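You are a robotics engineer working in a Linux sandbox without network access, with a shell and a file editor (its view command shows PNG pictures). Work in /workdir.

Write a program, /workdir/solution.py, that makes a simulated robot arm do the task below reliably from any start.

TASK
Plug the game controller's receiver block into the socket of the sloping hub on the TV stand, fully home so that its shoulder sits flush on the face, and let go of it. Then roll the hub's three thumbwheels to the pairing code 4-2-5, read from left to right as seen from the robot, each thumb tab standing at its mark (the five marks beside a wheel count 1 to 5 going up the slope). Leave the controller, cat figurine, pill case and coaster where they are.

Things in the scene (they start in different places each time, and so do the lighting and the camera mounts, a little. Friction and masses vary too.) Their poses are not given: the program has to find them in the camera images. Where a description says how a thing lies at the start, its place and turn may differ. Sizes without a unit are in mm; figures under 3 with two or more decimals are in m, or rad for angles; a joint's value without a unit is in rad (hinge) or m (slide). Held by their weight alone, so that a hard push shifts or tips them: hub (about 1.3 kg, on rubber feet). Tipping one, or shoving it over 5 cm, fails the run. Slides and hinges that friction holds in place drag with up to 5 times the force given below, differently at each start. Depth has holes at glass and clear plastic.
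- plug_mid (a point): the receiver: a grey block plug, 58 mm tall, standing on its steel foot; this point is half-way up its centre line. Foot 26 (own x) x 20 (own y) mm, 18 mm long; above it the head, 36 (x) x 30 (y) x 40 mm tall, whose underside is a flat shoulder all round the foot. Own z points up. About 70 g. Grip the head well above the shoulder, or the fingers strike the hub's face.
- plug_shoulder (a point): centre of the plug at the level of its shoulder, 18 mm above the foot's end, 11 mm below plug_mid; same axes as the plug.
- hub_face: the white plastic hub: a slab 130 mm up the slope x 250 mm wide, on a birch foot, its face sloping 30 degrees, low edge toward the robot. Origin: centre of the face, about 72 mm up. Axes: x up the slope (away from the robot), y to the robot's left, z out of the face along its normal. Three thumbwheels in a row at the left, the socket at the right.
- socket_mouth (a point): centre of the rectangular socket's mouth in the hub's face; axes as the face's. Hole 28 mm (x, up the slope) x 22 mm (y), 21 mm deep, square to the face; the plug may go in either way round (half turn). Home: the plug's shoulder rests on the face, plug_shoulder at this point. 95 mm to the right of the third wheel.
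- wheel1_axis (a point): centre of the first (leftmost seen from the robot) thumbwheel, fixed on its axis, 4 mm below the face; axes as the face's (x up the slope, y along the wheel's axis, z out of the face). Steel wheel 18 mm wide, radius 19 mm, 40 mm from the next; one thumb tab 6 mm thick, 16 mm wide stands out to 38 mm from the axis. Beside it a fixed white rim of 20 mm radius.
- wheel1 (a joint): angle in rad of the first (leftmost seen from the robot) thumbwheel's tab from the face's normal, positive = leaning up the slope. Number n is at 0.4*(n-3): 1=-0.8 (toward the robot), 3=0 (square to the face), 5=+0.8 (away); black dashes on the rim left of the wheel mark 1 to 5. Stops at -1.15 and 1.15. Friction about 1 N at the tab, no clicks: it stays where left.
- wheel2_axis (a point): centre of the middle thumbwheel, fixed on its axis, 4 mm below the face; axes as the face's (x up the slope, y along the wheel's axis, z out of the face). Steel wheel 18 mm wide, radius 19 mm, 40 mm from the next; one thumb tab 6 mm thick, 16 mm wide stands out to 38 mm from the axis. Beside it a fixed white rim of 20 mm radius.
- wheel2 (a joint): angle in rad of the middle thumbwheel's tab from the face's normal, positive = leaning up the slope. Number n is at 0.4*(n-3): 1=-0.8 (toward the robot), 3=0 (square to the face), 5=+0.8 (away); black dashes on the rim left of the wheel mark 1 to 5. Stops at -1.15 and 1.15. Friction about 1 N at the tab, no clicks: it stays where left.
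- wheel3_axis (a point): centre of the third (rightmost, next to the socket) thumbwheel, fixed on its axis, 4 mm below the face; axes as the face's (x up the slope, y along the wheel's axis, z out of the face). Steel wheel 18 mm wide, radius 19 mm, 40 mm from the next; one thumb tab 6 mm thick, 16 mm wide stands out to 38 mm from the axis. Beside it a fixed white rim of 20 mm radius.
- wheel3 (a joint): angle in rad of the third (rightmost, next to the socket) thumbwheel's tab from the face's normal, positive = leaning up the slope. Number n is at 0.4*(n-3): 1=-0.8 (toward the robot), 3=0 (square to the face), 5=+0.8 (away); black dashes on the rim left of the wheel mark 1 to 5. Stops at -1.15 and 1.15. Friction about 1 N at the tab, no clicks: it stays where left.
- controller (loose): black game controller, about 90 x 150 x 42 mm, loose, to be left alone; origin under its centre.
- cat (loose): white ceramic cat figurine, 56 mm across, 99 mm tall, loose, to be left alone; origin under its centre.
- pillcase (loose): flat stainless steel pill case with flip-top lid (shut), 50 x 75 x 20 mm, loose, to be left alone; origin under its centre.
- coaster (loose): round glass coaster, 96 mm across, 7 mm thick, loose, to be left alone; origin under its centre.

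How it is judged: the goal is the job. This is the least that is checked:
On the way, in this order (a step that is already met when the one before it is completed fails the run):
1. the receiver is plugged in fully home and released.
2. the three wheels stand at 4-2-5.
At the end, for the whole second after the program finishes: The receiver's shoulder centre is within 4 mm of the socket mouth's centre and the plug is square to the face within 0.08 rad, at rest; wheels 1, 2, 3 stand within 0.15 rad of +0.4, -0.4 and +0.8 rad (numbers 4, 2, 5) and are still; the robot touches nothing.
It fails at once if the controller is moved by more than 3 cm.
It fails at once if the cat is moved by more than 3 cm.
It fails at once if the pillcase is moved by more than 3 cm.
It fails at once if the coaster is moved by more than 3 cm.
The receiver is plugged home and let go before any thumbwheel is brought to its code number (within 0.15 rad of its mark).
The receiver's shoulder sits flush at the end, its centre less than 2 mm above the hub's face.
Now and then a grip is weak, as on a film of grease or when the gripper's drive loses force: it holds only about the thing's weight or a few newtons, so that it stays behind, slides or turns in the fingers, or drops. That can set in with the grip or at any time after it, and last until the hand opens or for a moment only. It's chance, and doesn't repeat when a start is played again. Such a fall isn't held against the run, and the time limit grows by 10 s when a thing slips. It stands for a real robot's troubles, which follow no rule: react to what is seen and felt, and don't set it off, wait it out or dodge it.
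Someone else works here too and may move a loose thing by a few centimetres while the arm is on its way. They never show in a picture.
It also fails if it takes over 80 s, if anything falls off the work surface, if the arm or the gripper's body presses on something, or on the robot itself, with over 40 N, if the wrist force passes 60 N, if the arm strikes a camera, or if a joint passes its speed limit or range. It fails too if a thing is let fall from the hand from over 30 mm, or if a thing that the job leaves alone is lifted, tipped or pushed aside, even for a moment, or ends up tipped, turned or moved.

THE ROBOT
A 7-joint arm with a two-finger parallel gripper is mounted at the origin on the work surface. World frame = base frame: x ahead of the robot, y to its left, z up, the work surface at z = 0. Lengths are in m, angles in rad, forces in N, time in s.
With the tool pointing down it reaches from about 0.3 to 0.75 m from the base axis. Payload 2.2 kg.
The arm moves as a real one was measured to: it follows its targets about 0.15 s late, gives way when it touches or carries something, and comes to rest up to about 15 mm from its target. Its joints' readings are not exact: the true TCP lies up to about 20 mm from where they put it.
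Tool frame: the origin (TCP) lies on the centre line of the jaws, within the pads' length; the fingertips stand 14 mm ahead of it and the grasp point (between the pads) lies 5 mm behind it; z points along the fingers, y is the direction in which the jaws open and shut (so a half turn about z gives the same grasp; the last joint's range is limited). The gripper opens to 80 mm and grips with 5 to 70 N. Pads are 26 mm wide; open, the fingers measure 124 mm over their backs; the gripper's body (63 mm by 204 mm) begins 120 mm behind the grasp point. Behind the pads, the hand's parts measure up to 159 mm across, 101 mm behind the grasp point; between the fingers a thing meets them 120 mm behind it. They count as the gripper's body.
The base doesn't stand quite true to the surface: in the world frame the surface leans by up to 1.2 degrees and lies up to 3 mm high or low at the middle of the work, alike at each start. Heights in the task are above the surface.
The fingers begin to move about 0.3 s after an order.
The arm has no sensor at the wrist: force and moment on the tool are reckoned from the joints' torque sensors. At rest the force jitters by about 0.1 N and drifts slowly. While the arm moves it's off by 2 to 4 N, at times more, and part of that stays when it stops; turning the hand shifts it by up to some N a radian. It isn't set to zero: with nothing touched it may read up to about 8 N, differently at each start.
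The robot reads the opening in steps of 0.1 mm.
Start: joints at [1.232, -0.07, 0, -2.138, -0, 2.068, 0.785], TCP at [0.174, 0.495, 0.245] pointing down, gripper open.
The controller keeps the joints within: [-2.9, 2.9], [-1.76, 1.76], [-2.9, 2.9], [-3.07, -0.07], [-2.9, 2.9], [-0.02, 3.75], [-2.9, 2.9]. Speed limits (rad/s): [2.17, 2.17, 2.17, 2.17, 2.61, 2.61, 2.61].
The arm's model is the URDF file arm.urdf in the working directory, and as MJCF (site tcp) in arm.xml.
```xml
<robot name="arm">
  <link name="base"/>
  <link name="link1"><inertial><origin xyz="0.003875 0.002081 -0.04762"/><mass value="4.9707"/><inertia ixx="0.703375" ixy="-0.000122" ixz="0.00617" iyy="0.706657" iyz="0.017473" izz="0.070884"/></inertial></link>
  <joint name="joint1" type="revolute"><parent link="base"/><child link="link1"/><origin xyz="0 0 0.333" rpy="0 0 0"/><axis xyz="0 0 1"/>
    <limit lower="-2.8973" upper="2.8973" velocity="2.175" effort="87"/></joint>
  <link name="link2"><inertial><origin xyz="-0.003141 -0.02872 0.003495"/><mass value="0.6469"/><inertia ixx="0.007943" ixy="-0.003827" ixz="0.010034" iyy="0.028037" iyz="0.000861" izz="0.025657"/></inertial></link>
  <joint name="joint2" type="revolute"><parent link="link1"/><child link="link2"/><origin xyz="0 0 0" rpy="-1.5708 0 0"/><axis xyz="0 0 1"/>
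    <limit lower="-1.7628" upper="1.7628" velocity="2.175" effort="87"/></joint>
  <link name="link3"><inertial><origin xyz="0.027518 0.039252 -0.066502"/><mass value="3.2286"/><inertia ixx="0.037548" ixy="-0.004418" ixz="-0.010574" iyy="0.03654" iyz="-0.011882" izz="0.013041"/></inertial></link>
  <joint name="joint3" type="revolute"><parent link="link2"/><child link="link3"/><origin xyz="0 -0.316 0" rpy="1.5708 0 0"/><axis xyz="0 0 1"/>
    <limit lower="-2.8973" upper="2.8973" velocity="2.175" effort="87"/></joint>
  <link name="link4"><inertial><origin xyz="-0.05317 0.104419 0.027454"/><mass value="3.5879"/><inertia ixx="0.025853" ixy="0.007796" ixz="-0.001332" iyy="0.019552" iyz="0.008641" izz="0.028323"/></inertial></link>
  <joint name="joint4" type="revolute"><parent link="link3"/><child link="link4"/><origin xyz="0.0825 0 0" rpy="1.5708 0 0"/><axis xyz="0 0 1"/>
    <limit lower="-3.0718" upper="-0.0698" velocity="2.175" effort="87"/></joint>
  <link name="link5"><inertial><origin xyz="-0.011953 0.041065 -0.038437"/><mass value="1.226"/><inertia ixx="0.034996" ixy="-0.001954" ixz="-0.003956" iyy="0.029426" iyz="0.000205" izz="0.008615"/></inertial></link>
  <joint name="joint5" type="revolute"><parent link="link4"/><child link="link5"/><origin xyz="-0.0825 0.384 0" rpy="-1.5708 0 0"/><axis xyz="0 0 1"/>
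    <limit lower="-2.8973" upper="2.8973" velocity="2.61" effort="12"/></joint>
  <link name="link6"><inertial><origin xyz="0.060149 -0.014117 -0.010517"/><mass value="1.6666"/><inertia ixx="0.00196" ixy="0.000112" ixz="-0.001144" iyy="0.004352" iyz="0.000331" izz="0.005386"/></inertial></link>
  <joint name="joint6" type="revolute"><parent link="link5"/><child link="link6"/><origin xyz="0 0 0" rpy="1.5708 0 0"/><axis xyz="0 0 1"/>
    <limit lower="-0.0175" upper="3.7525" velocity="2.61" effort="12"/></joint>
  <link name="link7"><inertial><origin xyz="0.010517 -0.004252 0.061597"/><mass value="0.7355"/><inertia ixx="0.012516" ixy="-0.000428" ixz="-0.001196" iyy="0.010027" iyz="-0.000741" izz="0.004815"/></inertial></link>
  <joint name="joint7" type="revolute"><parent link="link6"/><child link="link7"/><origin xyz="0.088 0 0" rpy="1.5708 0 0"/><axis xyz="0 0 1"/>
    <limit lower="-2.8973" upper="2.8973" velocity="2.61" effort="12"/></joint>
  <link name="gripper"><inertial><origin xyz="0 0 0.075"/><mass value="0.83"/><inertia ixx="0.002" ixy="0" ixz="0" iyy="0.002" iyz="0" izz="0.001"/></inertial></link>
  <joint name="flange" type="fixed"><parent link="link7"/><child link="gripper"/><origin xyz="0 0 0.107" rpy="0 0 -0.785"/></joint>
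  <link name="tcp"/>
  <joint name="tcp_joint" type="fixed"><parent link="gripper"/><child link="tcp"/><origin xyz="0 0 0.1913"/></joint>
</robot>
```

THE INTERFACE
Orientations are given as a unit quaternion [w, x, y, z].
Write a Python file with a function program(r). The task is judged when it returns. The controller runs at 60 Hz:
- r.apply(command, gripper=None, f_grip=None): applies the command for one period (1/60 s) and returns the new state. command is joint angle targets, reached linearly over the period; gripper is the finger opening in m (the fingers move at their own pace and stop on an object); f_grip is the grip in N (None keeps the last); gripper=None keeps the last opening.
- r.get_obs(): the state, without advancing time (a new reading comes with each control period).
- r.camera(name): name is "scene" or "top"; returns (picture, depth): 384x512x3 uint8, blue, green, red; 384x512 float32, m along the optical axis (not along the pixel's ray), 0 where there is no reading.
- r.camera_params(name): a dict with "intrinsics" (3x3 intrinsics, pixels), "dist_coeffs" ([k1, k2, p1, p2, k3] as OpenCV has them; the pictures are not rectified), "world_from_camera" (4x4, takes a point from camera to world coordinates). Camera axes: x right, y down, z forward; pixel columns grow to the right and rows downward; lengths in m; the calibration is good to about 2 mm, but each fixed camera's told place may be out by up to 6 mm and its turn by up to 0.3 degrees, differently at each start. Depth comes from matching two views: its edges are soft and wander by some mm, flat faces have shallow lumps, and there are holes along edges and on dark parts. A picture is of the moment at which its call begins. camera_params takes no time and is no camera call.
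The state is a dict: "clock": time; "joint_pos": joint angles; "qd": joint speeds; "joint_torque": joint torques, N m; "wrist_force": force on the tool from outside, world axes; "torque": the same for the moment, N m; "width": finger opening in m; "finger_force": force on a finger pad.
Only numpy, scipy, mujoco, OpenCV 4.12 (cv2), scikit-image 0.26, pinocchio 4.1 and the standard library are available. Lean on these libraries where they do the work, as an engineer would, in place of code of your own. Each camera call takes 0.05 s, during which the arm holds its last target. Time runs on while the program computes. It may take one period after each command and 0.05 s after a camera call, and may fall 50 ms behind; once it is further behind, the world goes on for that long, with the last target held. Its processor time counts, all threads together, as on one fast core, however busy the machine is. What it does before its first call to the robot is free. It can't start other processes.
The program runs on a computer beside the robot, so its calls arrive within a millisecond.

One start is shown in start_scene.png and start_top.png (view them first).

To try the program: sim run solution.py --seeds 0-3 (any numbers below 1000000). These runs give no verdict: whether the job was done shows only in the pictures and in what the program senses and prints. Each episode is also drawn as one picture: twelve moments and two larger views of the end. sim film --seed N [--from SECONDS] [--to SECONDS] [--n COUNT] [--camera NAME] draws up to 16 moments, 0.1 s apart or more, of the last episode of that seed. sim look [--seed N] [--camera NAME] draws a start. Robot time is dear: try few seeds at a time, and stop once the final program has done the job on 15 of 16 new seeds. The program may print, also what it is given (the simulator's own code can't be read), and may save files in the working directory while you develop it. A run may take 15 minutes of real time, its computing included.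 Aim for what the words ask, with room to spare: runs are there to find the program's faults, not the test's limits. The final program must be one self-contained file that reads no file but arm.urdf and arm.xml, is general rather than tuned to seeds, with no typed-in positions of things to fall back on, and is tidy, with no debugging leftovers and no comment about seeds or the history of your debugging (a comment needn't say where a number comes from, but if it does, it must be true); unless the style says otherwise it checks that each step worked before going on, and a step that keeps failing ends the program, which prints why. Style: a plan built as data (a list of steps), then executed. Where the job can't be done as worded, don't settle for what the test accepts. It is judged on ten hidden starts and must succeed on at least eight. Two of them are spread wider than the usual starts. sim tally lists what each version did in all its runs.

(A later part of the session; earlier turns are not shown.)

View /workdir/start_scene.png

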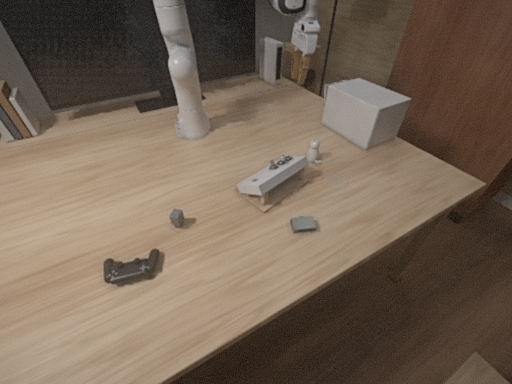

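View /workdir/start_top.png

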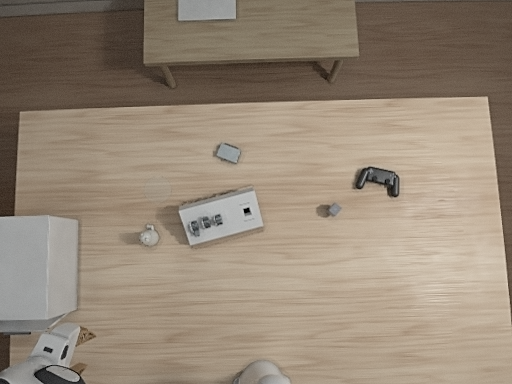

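```bash
cd /workdir; python - <<'E'
s=open('dev/core.py').read()
head='''"""Plug the receiver into the hub's socket, then roll the thumbwheels to the pairing code.

Outlines of the hub, the plug and the fingers are matched to both cameras' pictures. One estimate
holds their poses together with the errors of the camera mounts and of the joint readings, so the hand
is known relative to the thing it works on. The job itself is the list PLAN at the end of the file.
"""
from collections import deque
from itertools import product
from typing import Callable, NamedTuple

'''
s=head+s.replace('GAMMA = 2.2','GAMMA = 2.2\nDOWN = np.diag([1.0, -1, -1, 1])')
s=s.replace('''        return J


# ---------------------------------------------------------------- cameras''','''        return J

    def solve(self, target, q, rounds=40):
        """Joint angles for a tool pose, with elbow and forearm as little swung out as can be."""
        stiffness = np.array([0, 0, 1, 0, 0.5, 0, 0])
        for _ in range(rounds):
            J, error = self.jacobian(q), twist(self.tool(q), target)
            step = np.linalg.solve(1e4 * J.T @ J + np.diag(1 + stiffness), 1e4 * J.T @ error - stiffness * q)
            size = abs(step).max()
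            q = np.clip(q + step * min(1, 0.3 / (size + 1e-12)), self.low + 0.06, self.high - 0.06)
            if size < 2e-4:
                break
        return q


# ---------------------------------------------------------------- cameras''')
s=s.replace('''        self.views = views
''','''        self.views = views
''')
s=s[:s.index('def blobs(')]
open('dev/part1.py','w').write(s)
E
cat > dev/part2.py <<'E'
# ---------------------------------------------------------------- finding things

def share(match):
    return match[0] / max(match[1], 1)


def find_hub(belief):
    """The hub is the largest patch that slopes by 30 degrees."""
    cloud = belief.cloud("top")
    labels, _ = ndimage.label(ndimage.binary_erosion((cloud[..., 2] > 0.03) & (cloud[..., 2] < 0.13)))
    slopes = []
    for label in np.flatnonzero(np.bincount(labels.ravel())[1:] > 800) + 1:
        points = cloud[labels == label]
        A, keep = np.c_[points[:, :2], np.ones(len(points))], np.ones(len(points), bool)
        for limit in (20, 12, 8, 6, 6):
            plane = np.linalg.lstsq(A[keep], points[keep, 2], rcond=None)[0]
            keep = abs(A @ plane - points[:, 2]) < limit * MM
        if abs(np.arctan(np.hypot(*plane[:2])) - SLOPE) < 0.15:
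            slopes.append((points[keep], np.arctan2(plane[1], plane[0])))
    if not slopes:
        raise StepFailed("no sloping hub in the top picture")
    points, yaw = max(slopes, key=lambda slope: len(slope[0]))
    axes = rot((0, 0, yaw))[:2, :2]
    middle = axes @ np.percentile(points[:, :2] @ axes, (2, 98), axis=0).mean(0)
    belief.forget(belief.HUB, [0.02, 0.02, 0.1], (*middle, yaw))
    if share(belief.refit({"hub": 6})["hub"]) < 0.45:
        raise StepFailed("the hub's outline does not match the pictures")


def best_plug(belief, guesses, radius, finalists=3):
    """Adopt the best of several (parent, pose, sigma) for the plug; return how well its edges match."""
    start, scores, fits = belief.save(), [], []
    for guess in guesses:
        belief.put_plug(*guess)
        views = [Edges(belief, name, "plug") for name in CAMERAS]
        scores.append(sum(v.search(radius) * len(v.points) for v in views) / (sum(len(v.points) for v in views) + 8))
    for i in np.argsort(scores)[::-1][:finalists]:
        belief.restore(start)
        belief.put_plug(*guesses[i])
        match = belief.refit({"plug": radius})["plug"]
        fits.append((match[0] / (match[1] + 8), match, belief.save()))
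    _, match, state = max(fits, key=lambda fit: fit[0])
    belief.restore(state)
    return match


def resting(turn):
    """The plug on the plane z = 0, turned so, with the middle of its head over the origin."""
    T = pose(turn=turn) @ pose((0, 0, -HEAD_HEIGHT / 2))
    T[2, 3] -= min(carry(T, part.corners)[:, 2].min() for part in PLUG)
    return T


STANDING = [resting((0, 0, 0)), resting((np.pi, 0, 0))]
LYING = [resting(np.pi / 2 * axis) for axis in np.vstack([np.eye(3)[:2], -np.eye(3)[:2]])]


def plug_spots(belief):
    """Grey bumps of the plug's height on the table or the hub's face, as (support, place, height)."""
    camera, cloud = belief.cameras["top"], belief.cloud("top")
    on_hub = carry(inv(belief.frame("hub")) @ belief.frame("table"), cloud)
    over_hub = np.all(abs(on_hub[..., :2]) < (0.07, 0.13), axis=-1) & (on_hub[..., 2] > -0.03)
    distance = np.hypot(cloud[..., 0], cloud[..., 1])
    within_reach = (distance > 0.2) & (distance < 0.8) & (cloud[..., 0] > 0.1)
    colour = cv2.blur(camera.picture, (5, 5))
    wood = np.median(colour[::4, ::4][(within_reach & (abs(cloud[..., 2]) < 0.01))[::4, ::4]], axis=0)
    tint = colour / wood
    grey = (tint[..., 0] > 0.45) & (tint[..., 0] > 1.12 * tint[..., 2])
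    for support, points, region in (("table", cloud, within_reach & ~over_hub), ("hub", on_hub, over_hub)):
        known = np.isfinite(points[..., 2]) & (~over_hub if support == "table" else True)
        height = (cv2.GaussianBlur(np.where(known, points[..., 2], 0), (0, 0), 1.2)
                  / (cv2.GaussianBlur(known.astype(float), (0, 0), 1.2) + 1e-6))
        peaks = (height == cv2.dilate(height, np.ones((11, 11)))) & (height > 0.025) & (height < 0.07)
        for v, u in np.argwhere(peaks & region & grey):
            window = np.s_[max(v - 8, 0):v + 9, max(u - 8, 0):u + 9]
            top = points[window][known[window] & (height[window] > height[v, u] - 0.01)]
            place = top[:, :2].mean(0)
            a_tab = support == "hub" and height[v, u] < 0.045 and place[1] > AXLES[2][1] - 0.02
            if not a_tab:
                yield support, place, height[v, u]


def find_plug(belief):
    """Look for the plug wherever it may stand or lie; return whether it was found."""
    belief.plug_on = None
    start, fits = belief.save(), []
    for support, place, height in list(plug_spots(belief)):
        sigma = [0.01, 0.01, 0.3 * MM, 0.003, 0.003, 0.2]
        guesses = [(support, pose((*place, 0), (0, 0, yaw)) @ T, sigma)
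                   for T in (STANDING if height > 0.046 else LYING) for yaw in np.arange(0, np.pi, np.pi / 10)]
        if support == "hub" and np.linalg.norm(place - SOCKET[:2]) < 0.02:
            guesses += [in_socket(proud * MM) for proud in (0, 6, 12)]
        belief.restore(start)
        match = best_plug(belief, guesses, 2.5, 4)
        fits.append((share(match) * (match[1] > 15), belief.save()))
    quality, state = max(fits, key=lambda fit: fit[0], default=(0, start))
    belief.restore(state if quality > 0.45 else start)
    return quality > 0.45


def in_socket(proud=0.0):
    return "hub", pose(SOCKET + (0, 0, proud)), [1 * MM, 1 * MM, 4 * MM, 0.03, 0.03, 0.03]


class TabView:
    """Draws a window of one camera round a thumbwheel, for comparison with what the camera gave."""

    HALF, FINE = 14, 2

    def __init__(self, belief, name, wheel):
        camera, self.wheel = belief.cameras[name], wheel
        self.hub = belief.in_camera(name, "hub", belief.x)
        u, v = np.round(camera.project(carry(self.hub, AXLES[wheel] + (0, 0, 0.016)))).astype(int)
        window = np.s_[v - self.HALF:v + self.HALF + 1, u - self.HALF:u + self.HALF + 1]
        self.picture, self.depth = camera.picture[window], camera.depth[window]
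        self.size = size = 2 * self.HALF + 1
        fine = (np.arange(size * self.FINE) + 0.5) / self.FINE - 0.5 - self.HALF
        self.gaps = np.arange(-self.HALF, self.HALF + 1)[:, None] - fine
        self.rays = camera.rays(np.dstack(np.meshgrid(u + fine, v + fine))).reshape(-1, 3)
        self.fixed = np.full(len(self.rays), 3.0), np.zeros(len(self.rays), int)
        parts = [(TABLE_TOP, belief.in_camera(name, "table", belief.x)), (SLAB, self.hub)]
        for prism, T in parts + [(part, self.hub @ pose(axle)) for axle in AXLES for part in (WHEEL, RIM)]:
            self.fixed = self.add(self.fixed, prism, T)

    def add(self, drawing, prism, T):
        """A drawing is a depth and a facet number for each ray."""
        back = inv(T)
        depth, face = prism.cast(back[:3, 3], self.rays @ back[:3, :3].T)
        nearer = depth < drawing[0]
        return np.where(nearer, depth, drawing[0]), np.where(nearer, drawing[1].max() + 1 + face, drawing[1])

    def with_tab(self, drawing, wheel, angle):
        return self.add(drawing, TAB, self.hub @ pose(AXLES[wheel], (0, angle, 0)))

    def blur(self, fine, sigma):
        kernel = np.exp(-0.5 * (self.gaps / sigma) ** 2)
        kernel /= kernel.sum(1, keepdims=True)
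        return kernel @ fine.reshape(fine.shape[:-1] + (self.size * self.FINE, -1)) @ kernel.T

    def depth_misfit(self, drawings):
        error = self.blur(np.array([depth for depth, _ in drawings]), 1.25) - self.depth
        return np.sum(np.log1p((error / (5 * MM)) ** 2) * (self.depth > 0), axis=(1, 2))

    def colour_misfit(self, drawings):
        """What is left of the picture when each facet gets the one colour that suits it best."""
        touched = np.ptp([depth for depth, _ in drawings], axis=0) > 0
        region = self.blur(touched.astype(float), 0.6) > 0.02
        light = (self.picture[region] / 255) ** GAMMA
        to_levels = 255 / GAMMA / np.maximum(light.mean(1), 0.02) ** (1 - 1 / GAMMA)
        light = light - light.mean(0)
        misfits = []
        for _, facets in drawings:
            cover = self.blur((facets == np.unique(facets)[:, None]).astype(float), 0.6)[:, region].T
            weight = to_levels ** 2
            for _ in range(3):
                weighted = cover.T * weight
                colours = np.linalg.solve(weighted @ cover + 3e3 * np.eye(len(weighted)), weighted @ light)
                error = colour_distance((light - cover @ colours) * to_levels[:, None]) ** 2 / 100
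                weight = to_levels ** 2 / (1 + error)
            misfits.append(np.log1p(error).sum())
        return np.array(misfits)


def read_tab(belief, wheel, angles):
    """The angle of one tab, given rough angles of the others: coarsely by depth, then finely with colour."""
    views = [TabView(belief, name, wheel) for name in CAMERAS]
    for view, other in product(views, range(3)):
        if other != wheel and angles[other] is not None:
            view.fixed = view.with_tab(view.fixed, other, angles[other])

    def drawings(view, tried):
        return [view.with_tab(view.fixed, wheel, angle) for angle in tried]

    top, scene = views
    tried = np.arange(-1.2, 1.21, 0.15)
    rough = tried[np.argmin(sum(view.depth_misfit(drawings(view, tried)) for view in views))]
    tried = rough + np.arange(-0.32, 0.33, 0.04)
    from_scene = drawings(scene, tried)
    misfit = (top.depth_misfit(drawings(top, tried)) + scene.depth_misfit(from_scene)
              + 2 * scene.colour_misfit(from_scene))
    return float(np.average(tried, weights=np.exp((misfit.min() - misfit) / 4)))


# ---------------------------------------------------------------- motion

class Arm:
    """An outer loop round the arm's soft servo that takes out its lag and its joints' friction."""

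    STIFFNESS = np.array([57.0, 36, 20, 43, 70, 47, 22])
    DAMPING = np.array([4.1, 6.4, 5.6, 6.3, 5.4, 2.3, 1.8])
    FRICTION = np.array([1.15, 0.9, 0.7, 0.9, 1.55, 1.65, 0.95])
    TOOL_STIFFNESS, TOOL_DAMPING = np.repeat([550.0, 25], 3), np.repeat([25.0, 3.3], 3)
    DELAY = 6
    JOINT_SPEED = np.array([1.2, 1.2, 1.2, 1.2, 1.5, 1.5, 1.6])

    def __init__(self, robot, belief):
        self.robot, self.belief, self.kinematics = robot, belief, belief.kinematics
        self.obs = robot.get_obs()
        self.force = np.array(self.obs["wrist_force"])
        self.opening, self.grip = self.obs["width"], 20.0
        self.integral = np.zeros(7)
        self.stop()

    @property
    def q(self):
        return np.array(self.obs["joint_pos"])

    @property
    def width(self):
        return self.obs["width"]

    @property
    def tool(self):
        return self.belief.hand(self.q)

    @property
    def aim(self):
        return self.belief.hand(self.path[-1])

    def stop(self):
        """Take the place where the arm stands as its aim."""
        self.path = deque([self.q] * (self.DELAY + 1), maxlen=self.DELAY + 1)

    def solve(self, target, start=None, rounds=40):
        offsets = self.belief.x[Belief.JOINTS]
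        start = self.path[-1] if start is None else start
        return self.kinematics.solve(pose(-self.belief.x[Belief.SLACK]) @ target, start + offsets, rounds) - offsets

    def posture(self, target):
        """Joint angles for a pose, from an elbow-up posture that faces it; None if out of comfortable reach."""
        bearing = np.arctan2(target[1, 3], target[0, 3])
        turn = (bearing - np.arctan2(-target[0, 1], target[1, 1]) + 2 * np.pi) % (2 * np.pi) - np.pi
        q = self.solve(target, np.array([bearing, 0.2, 0, -2.2, 0, 2.4, np.clip(np.pi / 4 + turn, -2.7, 2.7)]))
        return q if abs(twist(self.belief.hand(q), target)).max() < 2e-3 and q[3] > -2.95 else None

    def step(self, aim, soft=None):
        """One period. Along the twists in soft (6 x n, orthonormal) the arm stays springy."""
        speed = (aim - self.path[-1]) / DT
        self.path.append(aim)
        error, J = self.path[0] - self.q, self.kinematics.jacobian(self.q)
        held = error if soft is None else error - np.linalg.pinv(J, 0.02) @ soft @ soft.T @ J @ error
        self.integral = np.clip(self.integral + 3 * DT * np.clip(held, -0.01, 0.01), -0.06, 0.06)
        K = np.diag(self.STIFFNESS) + J.T @ (self.TOOL_STIFFNESS[:, None] * J)
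        D = np.diag(self.DAMPING) + J.T @ (self.TOOL_DAMPING[:, None] * J)
        torque = D @ speed + 0.7 * self.FRICTION * np.tanh(speed / 0.004 + error / 0.002)
        command = aim + 0.5 * np.clip(error, -0.05, 0.05) + self.integral + np.linalg.solve(K, torque)
        command = np.clip(command, self.kinematics.low + 0.02, self.kinematics.high - 0.02)
        self.obs = self.robot.apply(command, self.opening, self.grip)
        self.force += 0.25 * (self.obs["wrist_force"] - self.force)

    def wait(self, seconds, soft=None):
        for _ in range(round(seconds / DT)):
            self.step(self.path[-1], soft)

    def settle(self, tolerance=1.5 * MM, patience=1.0):
        """Wait until the tool rests at its aim; return how far off it is."""
        recent = deque(maxlen=6)
        for _ in range(round(patience / DT)):
            self.step(self.path[-1])
            recent.append(self.tool[:3, 3] - self.aim[:3, 3])
            still = len(recent) == recent.maxlen and np.linalg.norm(recent[0] - recent[-1]) < 0.4 * MM
            if still and np.linalg.norm(recent[-1]) < tolerance:
                break
        return np.linalg.norm(recent[-1])

    def follow(self, knots, speed, force_limit):
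        """Run smoothly through joint postures, no faster than speed at the tool."""
        knots = np.array([self.path[-1]] + knots)
        places = np.array([self.kinematics.tool(q)[:3, 3] for q in knots])
        spans = np.maximum(np.linalg.norm(np.diff(places, axis=0), axis=1) / speed,
                           np.max(abs(np.diff(knots, axis=0)) / self.JOINT_SPEED, axis=1))
        times = np.r_[0, np.cumsum(spans + 1e-6)]
        ramp = int(np.clip(0.45 * np.sqrt(times[-1]), 0.15, 0.5) / DT)
        clock = np.arange(-ramp - 6, times[-1] / DT + ramp + 7) * DT
        track = np.array([np.interp(clock, times, joint) for joint in knots.T]).T
        for size in (ramp, 9):
            track = ndimage.uniform_filter1d(track, size | 1, axis=0, mode="nearest")
        unloaded = self.force.copy()
        for aim in track[ramp // 2:len(track) - ramp // 2]:
            self.step(aim)
            if np.linalg.norm(self.force - unloaded) > force_limit:
                self.stop()
                raise StepFailed("the hand met something on its way")

    def move(self, *targets, speed=0.25, force_limit=25.0):
        """Take the tool along straight lines through the poses."""
        knots, here = [self.path[-1]], self.aim
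        for target in targets:
            way = twist(here, target)
            count = int(max(np.linalg.norm(way[:3]) / 0.03, np.linalg.norm(way[3:]) / 0.2)) + 1
            for i in range(1, count + 1):
                knots.append(self.solve(nudged(here, way * i / count), knots[-1]))
            if abs(twist(self.belief.hand(knots[-1]), target)).max() > 5e-3:
                raise StepFailed("a pose is out of reach")
            here = target
        self.follow(knots[1:], speed, force_limit)

    def swing(self, target, height, speed=0.45):
        """Rise to a height, swing over in joint space, and come down on the pose."""
        def raised(T):
            return pose((0, 0, max(height - T[2, 3], 0))) @ T

        first, last = self.solve(raised(self.aim)), self.posture(raised(target))
        if last is None:
            raise StepFailed("a pose is out of reach")
        knots = list(np.linspace(first, last, 8))
        for i, q in enumerate(knots[1:-1], 1):
            lack = max(height - self.belief.hand(q)[2, 3], 0)
            knots[i] = q + np.linalg.pinv(self.kinematics.jacobian(q), 0.02)[:, 2] * lack
        self.follow(knots + [self.solve(target, last)], speed, 30.0)

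    def jaws(self, opening, grip=20.0, wait=True, soft=None):
        self.opening, self.grip = opening, grip
        if wait:
            self.wait(0.4, soft)
            for _ in range(30):
                before = self.width
                self.wait(0.05, soft)
                if abs(self.width - before) < 0.25 * MM:
                    break


class Press:
    """Advances the tool along a direction until it bears on something with a given force."""

    def __init__(self, arm, direction):
        self.arm, self.direction, self.start = arm, direction, arm.aim
        self.unloaded, self.advance = arm.force.copy(), 0.0
        self.soft = np.r_[direction, 0, 0, 0][:, None]
        self.recent = deque(maxlen=18)

    @property
    def travel(self):
        return (self.arm.tool[:3, 3] - self.start[:3, 3]) @ self.direction

    @property
    def load(self):
        return (self.unloaded - self.arm.force) @ self.direction

    def step(self, force, speed, aside=0.0):
        self.advance += speed * DT * np.clip(1.5 * (1 - self.load / force), -1, 1)
        self.advance = min(self.advance, self.travel + 18 * MM)
        target = pose(aside + self.advance * self.direction) @ self.start
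        self.arm.step(self.arm.solve(target, rounds=3), self.soft)
        self.recent.append(self.travel)

    def run(self, force, speed, limit, aside=0.0):
        """Press on; return whether the tool was stopped before it had gone as far as the limit."""
        self.recent.clear()
        for _ in range(round(5 / DT)):
            self.step(force, speed, aside)
            if self.travel > limit:
                return False
            if len(self.recent) == self.recent.maxlen and np.ptp(self.recent) < 0.4 * MM and self.load > 0.7 * force:
                break
        return True

    def ease_off(self):
        """Take the load off without drawing back."""
        arm = self.arm
        for aim in np.linspace(arm.path[-1], arm.q, 12):
            arm.step(aim, np.eye(6))


# ---------------------------------------------------------------- the job

class Grasp(NamedTuple):
    tool: np.ndarray    # in the plug's frame
    width: float
    opening: float
    ready: bool         # the plug can go into the socket held like this


def pusher(angle, way, back=0.0, lift=0.0):
    """The tool, in a wheel's frame, when the shut fingers' side touches a tab that they push in a way (+1 or -1)."""
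    lean = np.clip(angle, -0.65, 0.45)
    sin, cos = np.sin(way * lean), np.cos(way * lean)
    tips = TAB_REACH * cos + TAB_HALF * sin - 8 * MM
    radius = (tips - TAB_HALF * sin) / cos if sin > 0 else TAB_REACH
    side = radius * sin - TAB_HALF * cos
    return pose(turn=(0, angle - lean, 0)) @ pose((way * (side - HALF_PAD - back), 0, tips + TIP + lift)) @ DOWN


class Job:
    GRIP_FORCE = 45.0
    GRIP_HEIGHT = 26 * MM       # of the TCP over the plug's shoulder
    TRAVEL_HEIGHT = 0.18        # of the TCP: a held plug clears the hub

    def __init__(self, robot):
        self.robot = robot
        self.belief = Belief(Kinematics(), {name: Camera(robot.camera_params(name)) for name in CAMERAS})
        self.arm = Arm(robot, self.belief)
        self.clutter = None
        self.grasp = None
        self.last_seen = None
        self.tabs = [None] * 3

    # -- seeing

    def shoot(self, frames=2):
        readings = []
        for name in CAMERAS:
            shots = []
            for _ in range(frames):
                readings.append(self.robot.get_obs()["joint_pos"])
                shots.append(self.robot.camera(name))
            self.belief.cameras[name].load(shots)
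        self.belief.set_hand(np.mean(readings, axis=0), self.robot.get_obs()["width"])

    def look(self, hub=False, frames=2):
        """Take pictures and correct the hand's pose, and the hub's if asked."""
        belief = self.belief
        self.shoot(frames)
        belief.forget(Belief.SLACK, 1 * MM)
        belief.loosen(Belief.JOINTS, 0.0007)
        if hub:
            start = belief.save()
            belief.loosen(Belief.HUB, [0.7 * MM, 0.7 * MM, 0.004])
            if share(belief.fit({"hub": 2})["hub"]) < 0.45:
                belief.restore(start)
                belief.loosen(Belief.HUB, [0.03, 0.03, 0.2])
                if share(belief.refit({"hub": 12}, 3)["hub"]) < 0.4:
                    belief.restore(start)
                    raise StepFailed("the hub is not where it was")
        start = belief.save()
        doubt = np.sqrt(belief.P[Belief.JOINTS, Belief.JOINTS].mean())
        for radius in (10, 14) if doubt > 0.009 else (3, 8):
            if share(belief.refit({"hand": radius})["hand"]) > 0.4:
                return
            belief.restore(start)
        raise StepFailed("the fingers cannot be made out in the pictures")

    def note_clutter(self):
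        """Keep the top camera's view of what stands on the table, except where the arm hides it."""
        cloud = self.belief.cloud("top")
        if self.clutter is None:
            self.clutter = cloud
            return
        hidden = ndimage.binary_dilation(cloud[..., 2] > 0.135, iterations=5)
        self.clutter = np.where(hidden[..., None], self.clutter, cloud)

    def obstacles(self, near, plug=None):
        """World points of things near a place, less the plug's; glass counts where depth has a patch of holes."""
        belief, cloud = self.belief, self.clutter
        glass = ndimage.binary_opening(np.isnan(cloud[..., 2]), iterations=2)
        eye = inv(belief.in_camera("top", "table", belief.x))
        rays = belief.cameras["top"].pixel_rays[glass] @ eye[:3, :3].T
        points = np.vstack([cloud[(cloud[..., 2] > 0.012) & (cloud[..., 2] < 0.3)],
                            eye[:3, 3] + rays * (0.007 - eye[2, 3]) / rays[:, 2:]])
        points = carry(belief.frame("table"), points)
        points = points[np.linalg.norm(points[:, :2] - near[:2], axis=1) < 0.35][::2]
        if plug is not None:
            points = points[PLUG_SURROUNDS.distance(carry(inv(plug), points)) > 0]
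        return points

    @staticmethod
    def clearance(tool, opening, points):
        local = carry(inv(tool), points)
        return min(prism.distance(local).min(initial=1.0) for prism in fingers(opening) + PALM)

    def plug_offset(self):
        """The plug's shoulder from the socket's mouth in the hub's axes, and its tilt from the face's normal."""
        T = inv(self.belief.frame("hub")) @ self.belief.frame("plug")
        return T[:3, 3] - SOCKET, np.arccos(np.clip(T[2, 2], -1, 1))

    def plugged(self):
        if self.belief.plug_on != "hub":
            return False
        offset, tilt = self.plug_offset()
        return np.hypot(*offset[:2]) < 5 * MM and offset[2] < 15 * MM and tilt < 0.2

    def holding(self):
        return self.belief.plug_on == "hand" and self.arm.width > 0.02

    def check_hold(self):
        if not self.holding():
            self.last_seen, self.belief.plug_on = self.arm.tool[:3, 3], None
            raise StepFailed("the plug has slipped out of the fingers")

    def see_held_plug(self):
        """Measure where the plug sits between the pads; return how far it has slid and turned since the grasp."""
        self.check_hold()
        belief, gripped = self.belief, inv(self.grasp.tool)
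        start = belief.save()
        belief.put_plug("hand", belief.plug_in_parent(), [3 * MM, 0.2 * MM, 3 * MM, 0.003, 0.04, 0.003])
        if share(belief.refit({"plug": 1.5})["plug"]) < 0.5:
            belief.restore(start)
            sigma = [6 * MM, 0.2 * MM, 6 * MM, 0.003, 0.15, 0.003]
            guesses = [("hand", pose((0, 0, slide * MM), (0, turn, 0)) @ gripped, sigma)
                       for slide in (-10, 0, 10, 20) for turn in np.arange(-0.9, 0.91, 0.3)]
            if share(best_plug(belief, guesses, 2.5)) < 0.35:
                belief.restore(start)
                raise StepFailed("the plug cannot be made out between the fingers")
        moved = twist(gripped, belief.plug_in_parent())
        return np.linalg.norm(moved[:3]), np.linalg.norm(moved[3:])

    # -- handling the plug

    def choose_grasp(self):
        """Straight from above across the head's narrow side if there is room; else so that the plug can be stood up."""
        plug = self.belief.frame("plug")
        support = self.belief.frame(self.belief.plug_on)
        points = self.obstacles(plug[:3, 3], plug)
        options = []
        for quarter, pitch in product(range(4), (0, 0.85, -0.85, 1.05, -1.05, 2.3, -2.3)):
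            width = (36 if quarter % 2 else 30) * MM
            height = HEAD_HEIGHT / 2 if pitch else self.GRIP_HEIGHT
            tool = plug @ pose((0, 0, height), (0, 0, quarter * np.pi / 2)) @ pose(turn=(0, pitch, 0)) @ DOWN
            if tool[2, 2] > -0.64 or abs(tool[:3, 1] @ support[:3, 2]) > 0.3:
                continue
            lowest = carry(inv(support) @ tool, fingers(width)[0].corners)[:, 2].min()
            tool = pose(support[:3, 2] * max(5 * MM - lowest, 0)) @ tool
            q = self.arm.posture(tool)
            if q is None:
                continue
            for spare in (40 * MM, 26 * MM, 16 * MM):
                room = min(self.clearance(tool @ pose((0, 0, -back)), width + spare, points) for back in (0, 0.03))
                cost = (3 * abs(pitch) + 2 * (quarter % 2) + 0.2 * abs(q[6] - np.pi / 4) - 20 * spare
                        + 600 * max(10 * MM - room, 0))
                if room > 0:
                    options.append((cost, Grasp(inv(plug) @ tool, width, width + spare, not (pitch or quarter % 2))))
        if not options:
            raise StepFailed("there is no room for the fingers round the plug")
        return min(options, key=lambda option: option[0])[1]

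    def pick(self, grasp):
        arm, belief = self.arm, self.belief
        back = pose((0, 0, -45 * MM))
        arm.jaws(grasp.opening, wait=False)
        arm.swing(belief.frame("plug") @ grasp.tool @ back, 0.16)
        arm.settle(3 * MM)
        self.look()
        before = belief.frame("plug")
        belief.loosen(Belief.PLUG, [1.5 * MM, 1.5 * MM, 0, 0, 0, 0.03])
        match = belief.fit({"plug": 2})["plug"]
        if match[1] > 8 and (share(match) < 0.45 or np.linalg.norm(twist(before, belief.frame("plug"))[:3]) > 6 * MM):
            raise StepFailed("the plug has been moved")
        tool = belief.frame("plug") @ grasp.tool
        arm.move(tool @ pose((0, 0, -35 * MM)), tool, speed=0.09, force_limit=12.0)
        arm.settle(1 * MM, 0.7)
        held = inv(arm.tool) @ belief.frame("plug")
        arm.jaws(0.0, self.GRIP_FORCE)
        if abs(arm.width - grasp.width) > 3 * MM:
            found = arm.width
            arm.jaws(grasp.opening)
            arm.move(arm.aim @ back)
            raise StepFailed(f"the fingers closed to {found / MM:.1f} mm, not {grasp.width / MM:.0f} mm")
        self.grasp, squared = grasp, inv(grasp.tool)
        squared[[0, 2], 3] = held[[0, 2], 3]
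        belief.put_plug("hand", squared, [2 * MM, 0.2 * MM, 2 * MM, 0.003, 0.02, 0.003])
        arm.move(pose((0, 0, 0.03)) @ arm.aim, speed=0.15)
        arm.wait(0.1)
        self.check_hold()

    def free_place(self):
        """A tool pose that rests the held plug on clear table, upright if the hand can lean that far."""
        held, here = self.belief.plug_in_parent(), self.last_seen
        rest = next(T for T in STANDING[:1] + LYING + STANDING[1:] if (T @ inv(held))[2, 2] < -0.42)
        tool = rest @ inv(held)
        leaning = tool[2, 2] > -0.95
        heading = np.arctan2(tool[1, 2], tool[0, 2]) if leaning else np.arctan2(tool[1, 0], tool[0, 0])
        points = self.obstacles(here, self.picked_from)
        places = [(radius * np.cos(bearing), radius * np.sin(bearing), 0)
                  for radius in np.arange(0.56 if leaning else 0.42, 0.67, 0.035)
                  for bearing in np.arange(-0.9, 0.6, 0.07)]
        for place in sorted(places, key=lambda place: np.linalg.norm(place[:2] - here[:2])):
            if np.linalg.norm(place[:2] - here[:2]) > 0.27:
                break
            if np.linalg.norm(points[:, :2] - place[:2], axis=1).min(initial=1.0) < 0.075:
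                continue
            facing = pose(place, (0, 0, np.arctan2(place[1], place[0]) - heading))
            target = self.belief.frame("table") @ facing @ tool
            if self.clearance(target, 0.07, points) > 0.02 and self.arm.posture(target) is not None:
                return target
        raise StepFailed("there is no clear place to put the plug down")

    def set_down(self):
        arm, belief = self.arm, self.belief
        arm.swing(pose((0, 0, 0.03)) @ self.free_place(), self.TRAVEL_HEIGHT, 0.35)
        arm.settle(3 * MM)
        self.look()
        self.see_held_plug()
        arm.move(pose((0, 0, 0.008)) @ self.free_place(), speed=0.1)
        arm.settle()
        press = Press(arm, -belief.frame("table")[:3, 2])
        press.run(6.0, 0.02, 0.03)
        press.ease_off()
        self.last_seen, belief.plug_on = arm.tool[:3, 3], None
        arm.jaws(self.grasp.width + 0.03)
        arm.move(arm.aim @ pose((0, 0, -0.05)))

    def plug_at(self, gap):
        """The tool pose that holds the plug square over the socket, its foot's end a gap off the face."""
        held = inv(self.belief.plug_in_parent())
        turn = 0 if held[0, 0] > 0 else np.pi
        return self.belief.frame("hub") @ pose(SOCKET + (0, 0, FOOT_LENGTH + gap), (0, 0, turn)) @ held

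    def stand_back(self, wheel=None):
        """Hover where both cameras see the fingers and the face."""
        across = SOCKET[1] if wheel is None else AXLES[wheel][1]
        return self.belief.frame("hub") @ pose((-0.025, across, 0.095)) @ DOWN

    # -- the steps

    def survey(self):
        self.shoot(3)
        self.belief.fit_table()
        find_hub(self.belief)
        self.note_clutter()
        found = find_plug(self.belief)
        self.last_seen = self.belief.frame("plug" if found else "hub")[:3, 3]
        for wheel in range(3):
            self.tabs[wheel] = read_tab(self.belief, wheel, self.tabs)
        return "tabs at " + ", ".join(f"{angle:+.2f}" for angle in self.tabs)

    def locate(self):
        """From beside the plug's last place, with an empty hand, measure the hand and find the plug."""
        arm, belief = self.arm, self.belief
        if self.holding():
            self.set_down()
        belief.plug_on = None
        arm.jaws(0.05, wait=False)
        bearing = np.arctan2(self.last_seen[1], self.last_seen[0])
        for aside in (0.6, 1.1):
            turn = np.clip(bearing + (aside if bearing < 0.2 else -aside), -1.0, 0.9)
            arm.swing(pose(turn=(0, 0, turn)) @ pose((0.53, 0, 0.2), (0, -0.55, 0)) @ DOWN, self.TRAVEL_HEIGHT, 0.6)
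            arm.settle(5 * MM)
            self.look()
            self.note_clutter()
            if find_plug(belief):
                self.picked_from = belief.frame("plug")
                self.last_seen = self.picked_from[:3, 3]
                return f"on the {belief.plug_on} at {np.round(self.last_seen, 3)}"
        raise StepFailed("the plug is nowhere to be seen")

    def take(self):
        """Grasp the plug; one that lies, or stands hemmed in, is first stood on a clear place."""
        for _ in range(3):
            grasp = self.choose_grasp()
            self.pick(grasp)
            if grasp.ready:
                return f"fingers at {self.arm.width / MM:.1f} mm"
            self.locate()
        raise StepFailed("the plug could not be stood up")

    def present(self):
        arm = self.arm
        arm.swing(self.plug_at(30 * MM), self.TRAVEL_HEIGHT, 0.3)
        arm.settle(2 * MM)
        self.check_hold()
        self.look(hub=True, frames=3)
        slid, turned = self.see_held_plug()
        if slid > 8 * MM or turned > 0.15:
            raise StepFailed(f"the plug has slid {slid / MM:.0f} mm and turned {turned:.2f} rad in the fingers")
        return f"it sits {slid / MM:.1f} mm and {turned:.2f} rad from the planned grip"

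    def insert(self):
        """Press the foot in; if it lands on the rim, slide it round a widening spiral until it sinks."""
        arm, hub, gap = self.arm, self.belief.frame("hub"), 5 * MM
        arm.move(self.plug_at(gap + 8 * MM), self.plug_at(gap), speed=0.06, force_limit=15.0)
        arm.settle(0.4 * MM, 1.2)
        press, aside, turned = Press(arm, -hub[:3, 2]), np.zeros(3), 0.0
        if press.run(6.0, 0.02, gap + 5 * MM):
            rim = press.travel
            while press.travel < max(rim, gap - 1 * MM) + 2.5 * MM and turned < 8 * np.pi and self.holding():
                radius = 1.3 * MM * turned / (2 * np.pi)
                turned += DT * min(0.01 / (radius + 1e-9), 5.0)
                aside = hub[:3, :2] @ (radius * np.cos(turned), radius * np.sin(turned))
                press.step(6.0, 0.02, aside)
        if turned < 8 * np.pi and self.holding():
            aside = hub[:3, :2] @ hub[:3, :2].T @ (arm.tool - press.start)[:3, 3]
            press.soft = np.eye(6)
            press.run(13.0, 0.03, gap + FOOT_LENGTH + 7 * MM, aside)
        depth = press.travel - gap
        press.ease_off()
        if depth > 8 * MM and self.holding():
            self.look(hub=True)
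            self.see_held_plug()
            offset, tilt = self.plug_offset()
            if np.hypot(*offset[:2]) < 5 * MM and offset[2] < 10 * MM and tilt < 0.2:
                return f"{depth / MM:.1f} mm deep, {np.linalg.norm(aside) / MM:.1f} mm from where it was aimed"
        arm.move(pose(hub[:3, 2] * (depth + 30 * MM)) @ arm.aim, speed=0.08)
        raise StepFailed("the plug did not go into the socket")

    def release(self):
        arm = self.arm
        arm.jaws(self.grasp.width + 0.02, soft=np.eye(6))
        self.last_seen = self.belief.frame("plug")[:3, 3]
        self.belief.put_plug(*in_socket())
        arm.move(arm.aim @ pose((0, 0, -0.045)), speed=0.12, force_limit=15.0)

    def seat(self):
        """See that the plug sits flush; press it home with shut fingers if it does not."""
        arm, belief = self.arm, self.belief
        for _ in range(3):
            arm.jaws(0.0, wait=False)
            arm.move(self.stand_back())
            arm.settle(3 * MM)
            arm.jaws(0.0, wait=arm.width > 1 * MM)
            self.look(hub=True)
            match = best_plug(belief, [in_socket(proud * MM) for proud in (0, 6, 12)], 1.0, 2)
            if share(match) < 0.4 or not self.plugged():
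                belief.plug_on = None
                raise StepFailed("the plug is not in the socket")
            offset, tilt = self.plug_offset()
            if offset[2] < 1.2 * MM and tilt < 0.06:
                return f"shoulder {offset[2] / MM:+.1f} mm off the face, tilt {tilt:.3f} rad"
            top = belief.frame("hub") @ pose(SOCKET + (0, 0, offset[2] + HEAD_HEIGHT + TIP + 6 * MM)) @ DOWN
            arm.move(top, speed=0.12)
            arm.settle()
            press = Press(arm, top[:3, 2])
            press.run(14.0, 0.025, 30 * MM)
            proud = offset[2] + 6 * MM - press.travel
            press.ease_off()
            arm.move(top @ pose((0, 0, -0.01)), speed=0.12)
            if proud < 1.2 * MM:
                return f"pressed; shoulder {proud / MM:+.1f} mm off the face"
        raise StepFailed("the plug will not go fully home")

    def roll(self, wheel, number):
        """Push a tab along its arc with the shut fingers' side, then read it."""
        arm, goal, start = self.arm, mark(number), self.tabs[wheel]
        way = 1 if goal > start else -1
        axle = self.belief.frame("hub") @ pose(AXLES[wheel])
        first = np.clip(start - way * 0.08, -1.1, 1.1)
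        arm.move(axle @ pusher(first, way, 10 * MM, 35 * MM), speed=0.2)
        try:
            arm.move(axle @ pusher(first, way, 10 * MM), speed=0.1, force_limit=12.0)
            arm.settle(2 * MM, 0.5)
            arc = [axle @ pusher(angle, way) for angle in np.linspace(first, goal - way * 0.1, 10)]
            arm.move(*arc, speed=0.04, force_limit=20.0)
            arm.move(axle @ pusher(goal, way), speed=0.012, force_limit=20.0)
            short = arm.settle(0.6 * MM, 1.5)
            arm.move(axle @ pusher(goal, way, 9 * MM, 2 * MM), speed=0.06)
        finally:
            arm.move(arm.aim @ pose((0, 0, -0.035)), self.stand_back(wheel), speed=0.15)
            arm.settle(4 * MM)
            self.look(hub=True)
            self.tabs[wheel] = read_tab(self.belief, wheel, self.tabs)
        # A reading that stays a little off after pushes to the mark from both sides is the reading's error.
        self.pushed[wheel].add(way if short < 2 * MM else 0)
        if abs(self.tabs[wheel] - goal) > self.tab_tolerance(wheel):
            raise StepFailed(f"the tab reads {self.tabs[wheel]:+.2f} rad, not {goal:+.2f}")
        return f"tab reads {self.tabs[wheel]:+.2f} rad"

    def tab_tolerance(self, wheel):
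        return 0.2 if self.pushed[wheel] >= {-1, 1} else 0.1


def mark(number):
    return 0.4 * (number - 3)


# ---------------------------------------------------------------- the plan

class Step(NamedTuple):
    name: str
    action: Callable
    arguments: tuple = ()
    retry_from: str = ""                # the step to go back to after a failure; itself if empty
    skip_if: Callable = None
    tries: int = 4


PLAN = [
    Step("survey", Job.survey),
    Step("locate plug", Job.locate),
    Step("take plug", Job.take, retry_from="locate plug", skip_if=Job.plugged),
    Step("present plug", Job.present, retry_from="locate plug", skip_if=Job.plugged),
    Step("insert plug", Job.insert, retry_from="present plug", skip_if=Job.plugged),
    Step("release plug", Job.release, retry_from="locate plug", skip_if=Job.plugged),
    Step("seat plug", Job.seat, retry_from="locate plug"),
    Step("wheel 3 to 5", Job.roll, (2, 5)),
    Step("wheel 2 to 2", Job.roll, (1, 2)),
    Step("wheel 1 to 4", Job.roll, (0, 4)),
]


def program(r):
    job = Job(r)
    names = [step.name for step in PLAN]
    failures = dict.fromkeys(names, 0)
    index = 0
    while index < len(PLAN):
        step = PLAN[index]
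        index += 1
        if step.skip_if and step.skip_if(job):
            continue
        try:
            outcome = step.action(job, *step.arguments) or "done"
        except StepFailed as failure:
            outcome = f"failed: {failure}"
            failures[step.name] += 1
            index = names.index(step.retry_from or step.name)
        print(f"{r.get_obs()['clock']:5.1f} s  {step.name}: {outcome}")
        if failures[step.name] >= step.tries:
            print(f"Giving up: '{step.name}' failed {step.tries} times.")
            return
    print("The plug is home and the code is set.")
E
python - <<'E'
s=open('/workdir/dev/part1.py').read()+open('/workdir/dev/part2.py').read()
def rep(a,b):
    global s
    assert s.count(a)==1,(a,s.count(a));s=s.replace(a,b)
rep('''    def set_hand(self''','''    def loosen(self, index, sigma):
        self.P[index, index] += np.square(sigma)

    def set_hand(self''')
rep('''    def save(self):''','''    def refit(self, radii, passes=2):
        """Fit, then fit again from there with the edges chosen afresh."""
        prior, spread = self.x.copy(), self.P
        for turn in range(passes):
            self.P = spread
            match = self.fit(radii if turn < max(passes - 1, 1) else dict.fromkeys(radii, 0), prior, 2)
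        return match

    def save(self):''')
rep('def fit(self, radii, rounds=3):','def fit(self, radii, prior=None, rounds=3):')
rep('prior, information = self.x.copy(), np.linalg.inv(self.P)','prior, information = self.x.copy() if prior is None else prior, np.linalg.inv(self.P)')
rep('''        step = profile[:, len(offsets):] - profile[:, :len(offsets)]
        grey = step.mean(-1, keepdims=True)
        return np.sqrt(grey[..., 0] ** 2 + 4 * np.mean((step - grey) ** 2, axis=-1))
''','''        return colour_distance(profile[:, len(offsets):] - profile[:, :len(offsets)])
''')
rep('''        step = self.camera.sample(grid + across) - self.camera.sample(grid - across)
        grey = step.mean(-1, keepdims=True)
        power = grey[..., 0] ** 2 + 4 * np.mean((step - grey) ** 2, axis=-1)
''','''        power = colour_distance(self.camera.sample(grid + across) - self.camera.sample(grid - across)) ** 2
''')
rep('''class Camera:''','''def colour_distance(difference):
    """The size of a difference of colours, with hue counting double."""
    blue, green, red = np.moveaxis(difference, -1, 0)
    grey = (blue + green + red) / 3
    return np.sqrt(grey ** 2 + 4 / 3 * ((blue - grey) ** 2 + (green - grey) ** 2 + (red - grey) ** 2))


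class Camera:''')
rep('''WHEEL, RIM, TAB = disc(19, (-9, 9)), disc(20, (10, 16)), box((-3, 3), (-8, 8), (0, 38))
''','''WHEEL, RIM, TAB = disc(19, (-9, 9)), disc(20, (10, 16)), box((-3, 3), (-8, 8), (0, 38))
TAB_HALF, TAB_REACH = 3 * MM, 38 * MM
''')
rep('''# Hub, in the frame of its face.''','''TABLE_TOP = box((-2000, 2000), (-2000, 2000), (-10, 0))

# Hub, in the frame of its face.''')
rep('''(-10, 10), (-18, 0))]
''','''(-10, 10), (-18, 0))]
PLUG_SURROUNDS = box((-31, 31), (-28, 28), (-31, 53))       # as far as its soft depth edges reach
''')
rep('''        self.last_seen = None
        self.tabs = [None] * 3
''','''        self.last_seen = self.picked_from = None
        self.tabs = [None] * 3
        self.pushed = [set() for _ in self.tabs]
''')
open('/workdir/solution.py','w').write(s)
E
cat > dev/tail.py <<'E'


# ---- development recorder
import pickle as _pk, os as _os, traceback as _tb
_prog=program; _L={'looks':[],'steps':[],'fits':[]}
_shoot=Job.shoot
def _s(self,frames=2):
    _shoot(self,frames);b=self.belief
    _L['looks'].append(dict(t=self.robot.get_obs()['clock'],state=b.save(),q=b.q,w=self.robot.get_obs()['width'],cams={n:(c.picture,c.depth) for n,c in b.cameras.items()},fits=[],grasp=self.grasp and tuple(self.grasp),tabs=list(self.tabs)))
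Job.shoot=_s
_fit=Belief.fit
def _f(self,radii,*a,**k):
    m=_fit(self,radii,*a,**k);_L['looks'][-1]['fits'].append((dict(radii),m));return m
Belief.fit=_f
_step=Arm.step
def _st(self,aim,soft=None):
    if _L['looks'] and 'after' not in _L['looks'][-1]:_L['looks'][-1]['after']=self.belief.save()
    _step(self,aim,soft);_L['steps'].append((aim,self.obs,self.belief.x.copy(),soft is not None))
Arm.step=_st
def program(r):
    for v in _L.values():v.clear()
    try:_prog(r)
    except Exception:print(_tb.format_exc())
    finally:
        k=len(_os.listdir('/workdir/dev/rec'));print('rec',k)
        _pk.dump(dict(_L,P={n:r.camera_params(n) for n in CAMERAS}),open('/workdir/dev/rec/%d.pkl'%k,'wb'))
E
mkdir -p dev/rec; cat > dev/go.sh <<'E'
cd /workdir; cat solution.py dev/tail.py > dev/rec_solution.py; sim run dev/rec_solution.py --seeds $1
E
cat > dev/t5.py <<'E'
import sys,pickle,time;sys.path[:0]=['dev','.']
from solution import *;from dbg import *
np.set_printoptions(precision=3,suppress=True,linewidth=200)
class Fake:
    def __init__(s,k):s.d=pickle.load(open('dev/g_%d.pkl'%k,'rb'));s.i=0
    def get_obs(s):return s.d['obs']
    def camera_params(s,n):return s.d[n+'_p']
    def camera(s,n):s.i+=1;return s.d[n][s.i%5]
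R=[]
for k in range(6):
    j=Job(Fake(k));t=time.time();print(j.survey(),time.time()-t);b=j.belief
    print(list(plug_spots(b)));t=time.time();print(find_plug(b),time.time()-t,b.plug_in_parent()[:3,3],rotvec(b.plug_in_parent()[:3,:3]),b.fit({'plug':0}))
    R.append(np.hstack([draw(b,n,b.frame('plug')[:3,3],(15,15),14) for n in CAMERAS]))
    t=time.time();g=j.choose_grasp();print(g[1:],time.time()-t,j.arm.posture(b.frame('plug')@g.tool),j.arm.posture(j.stand_back()))
    for w,gl in enumerate((.4,-.4,.8)):print([j.arm.posture(b.frame('hub')@pose(AXLES[w])@pusher(a,np.sign(gl),.01)) for a in(j.tabs[w]-.1*np.sign(gl),gl)])
cv2.imwrite('dev/a.png',np.vstack([np.hstack(R[i:i+2]) for i in(0,2,4)]))
E
OMP_NUM_THREADS=1 python dev/t5.py
```

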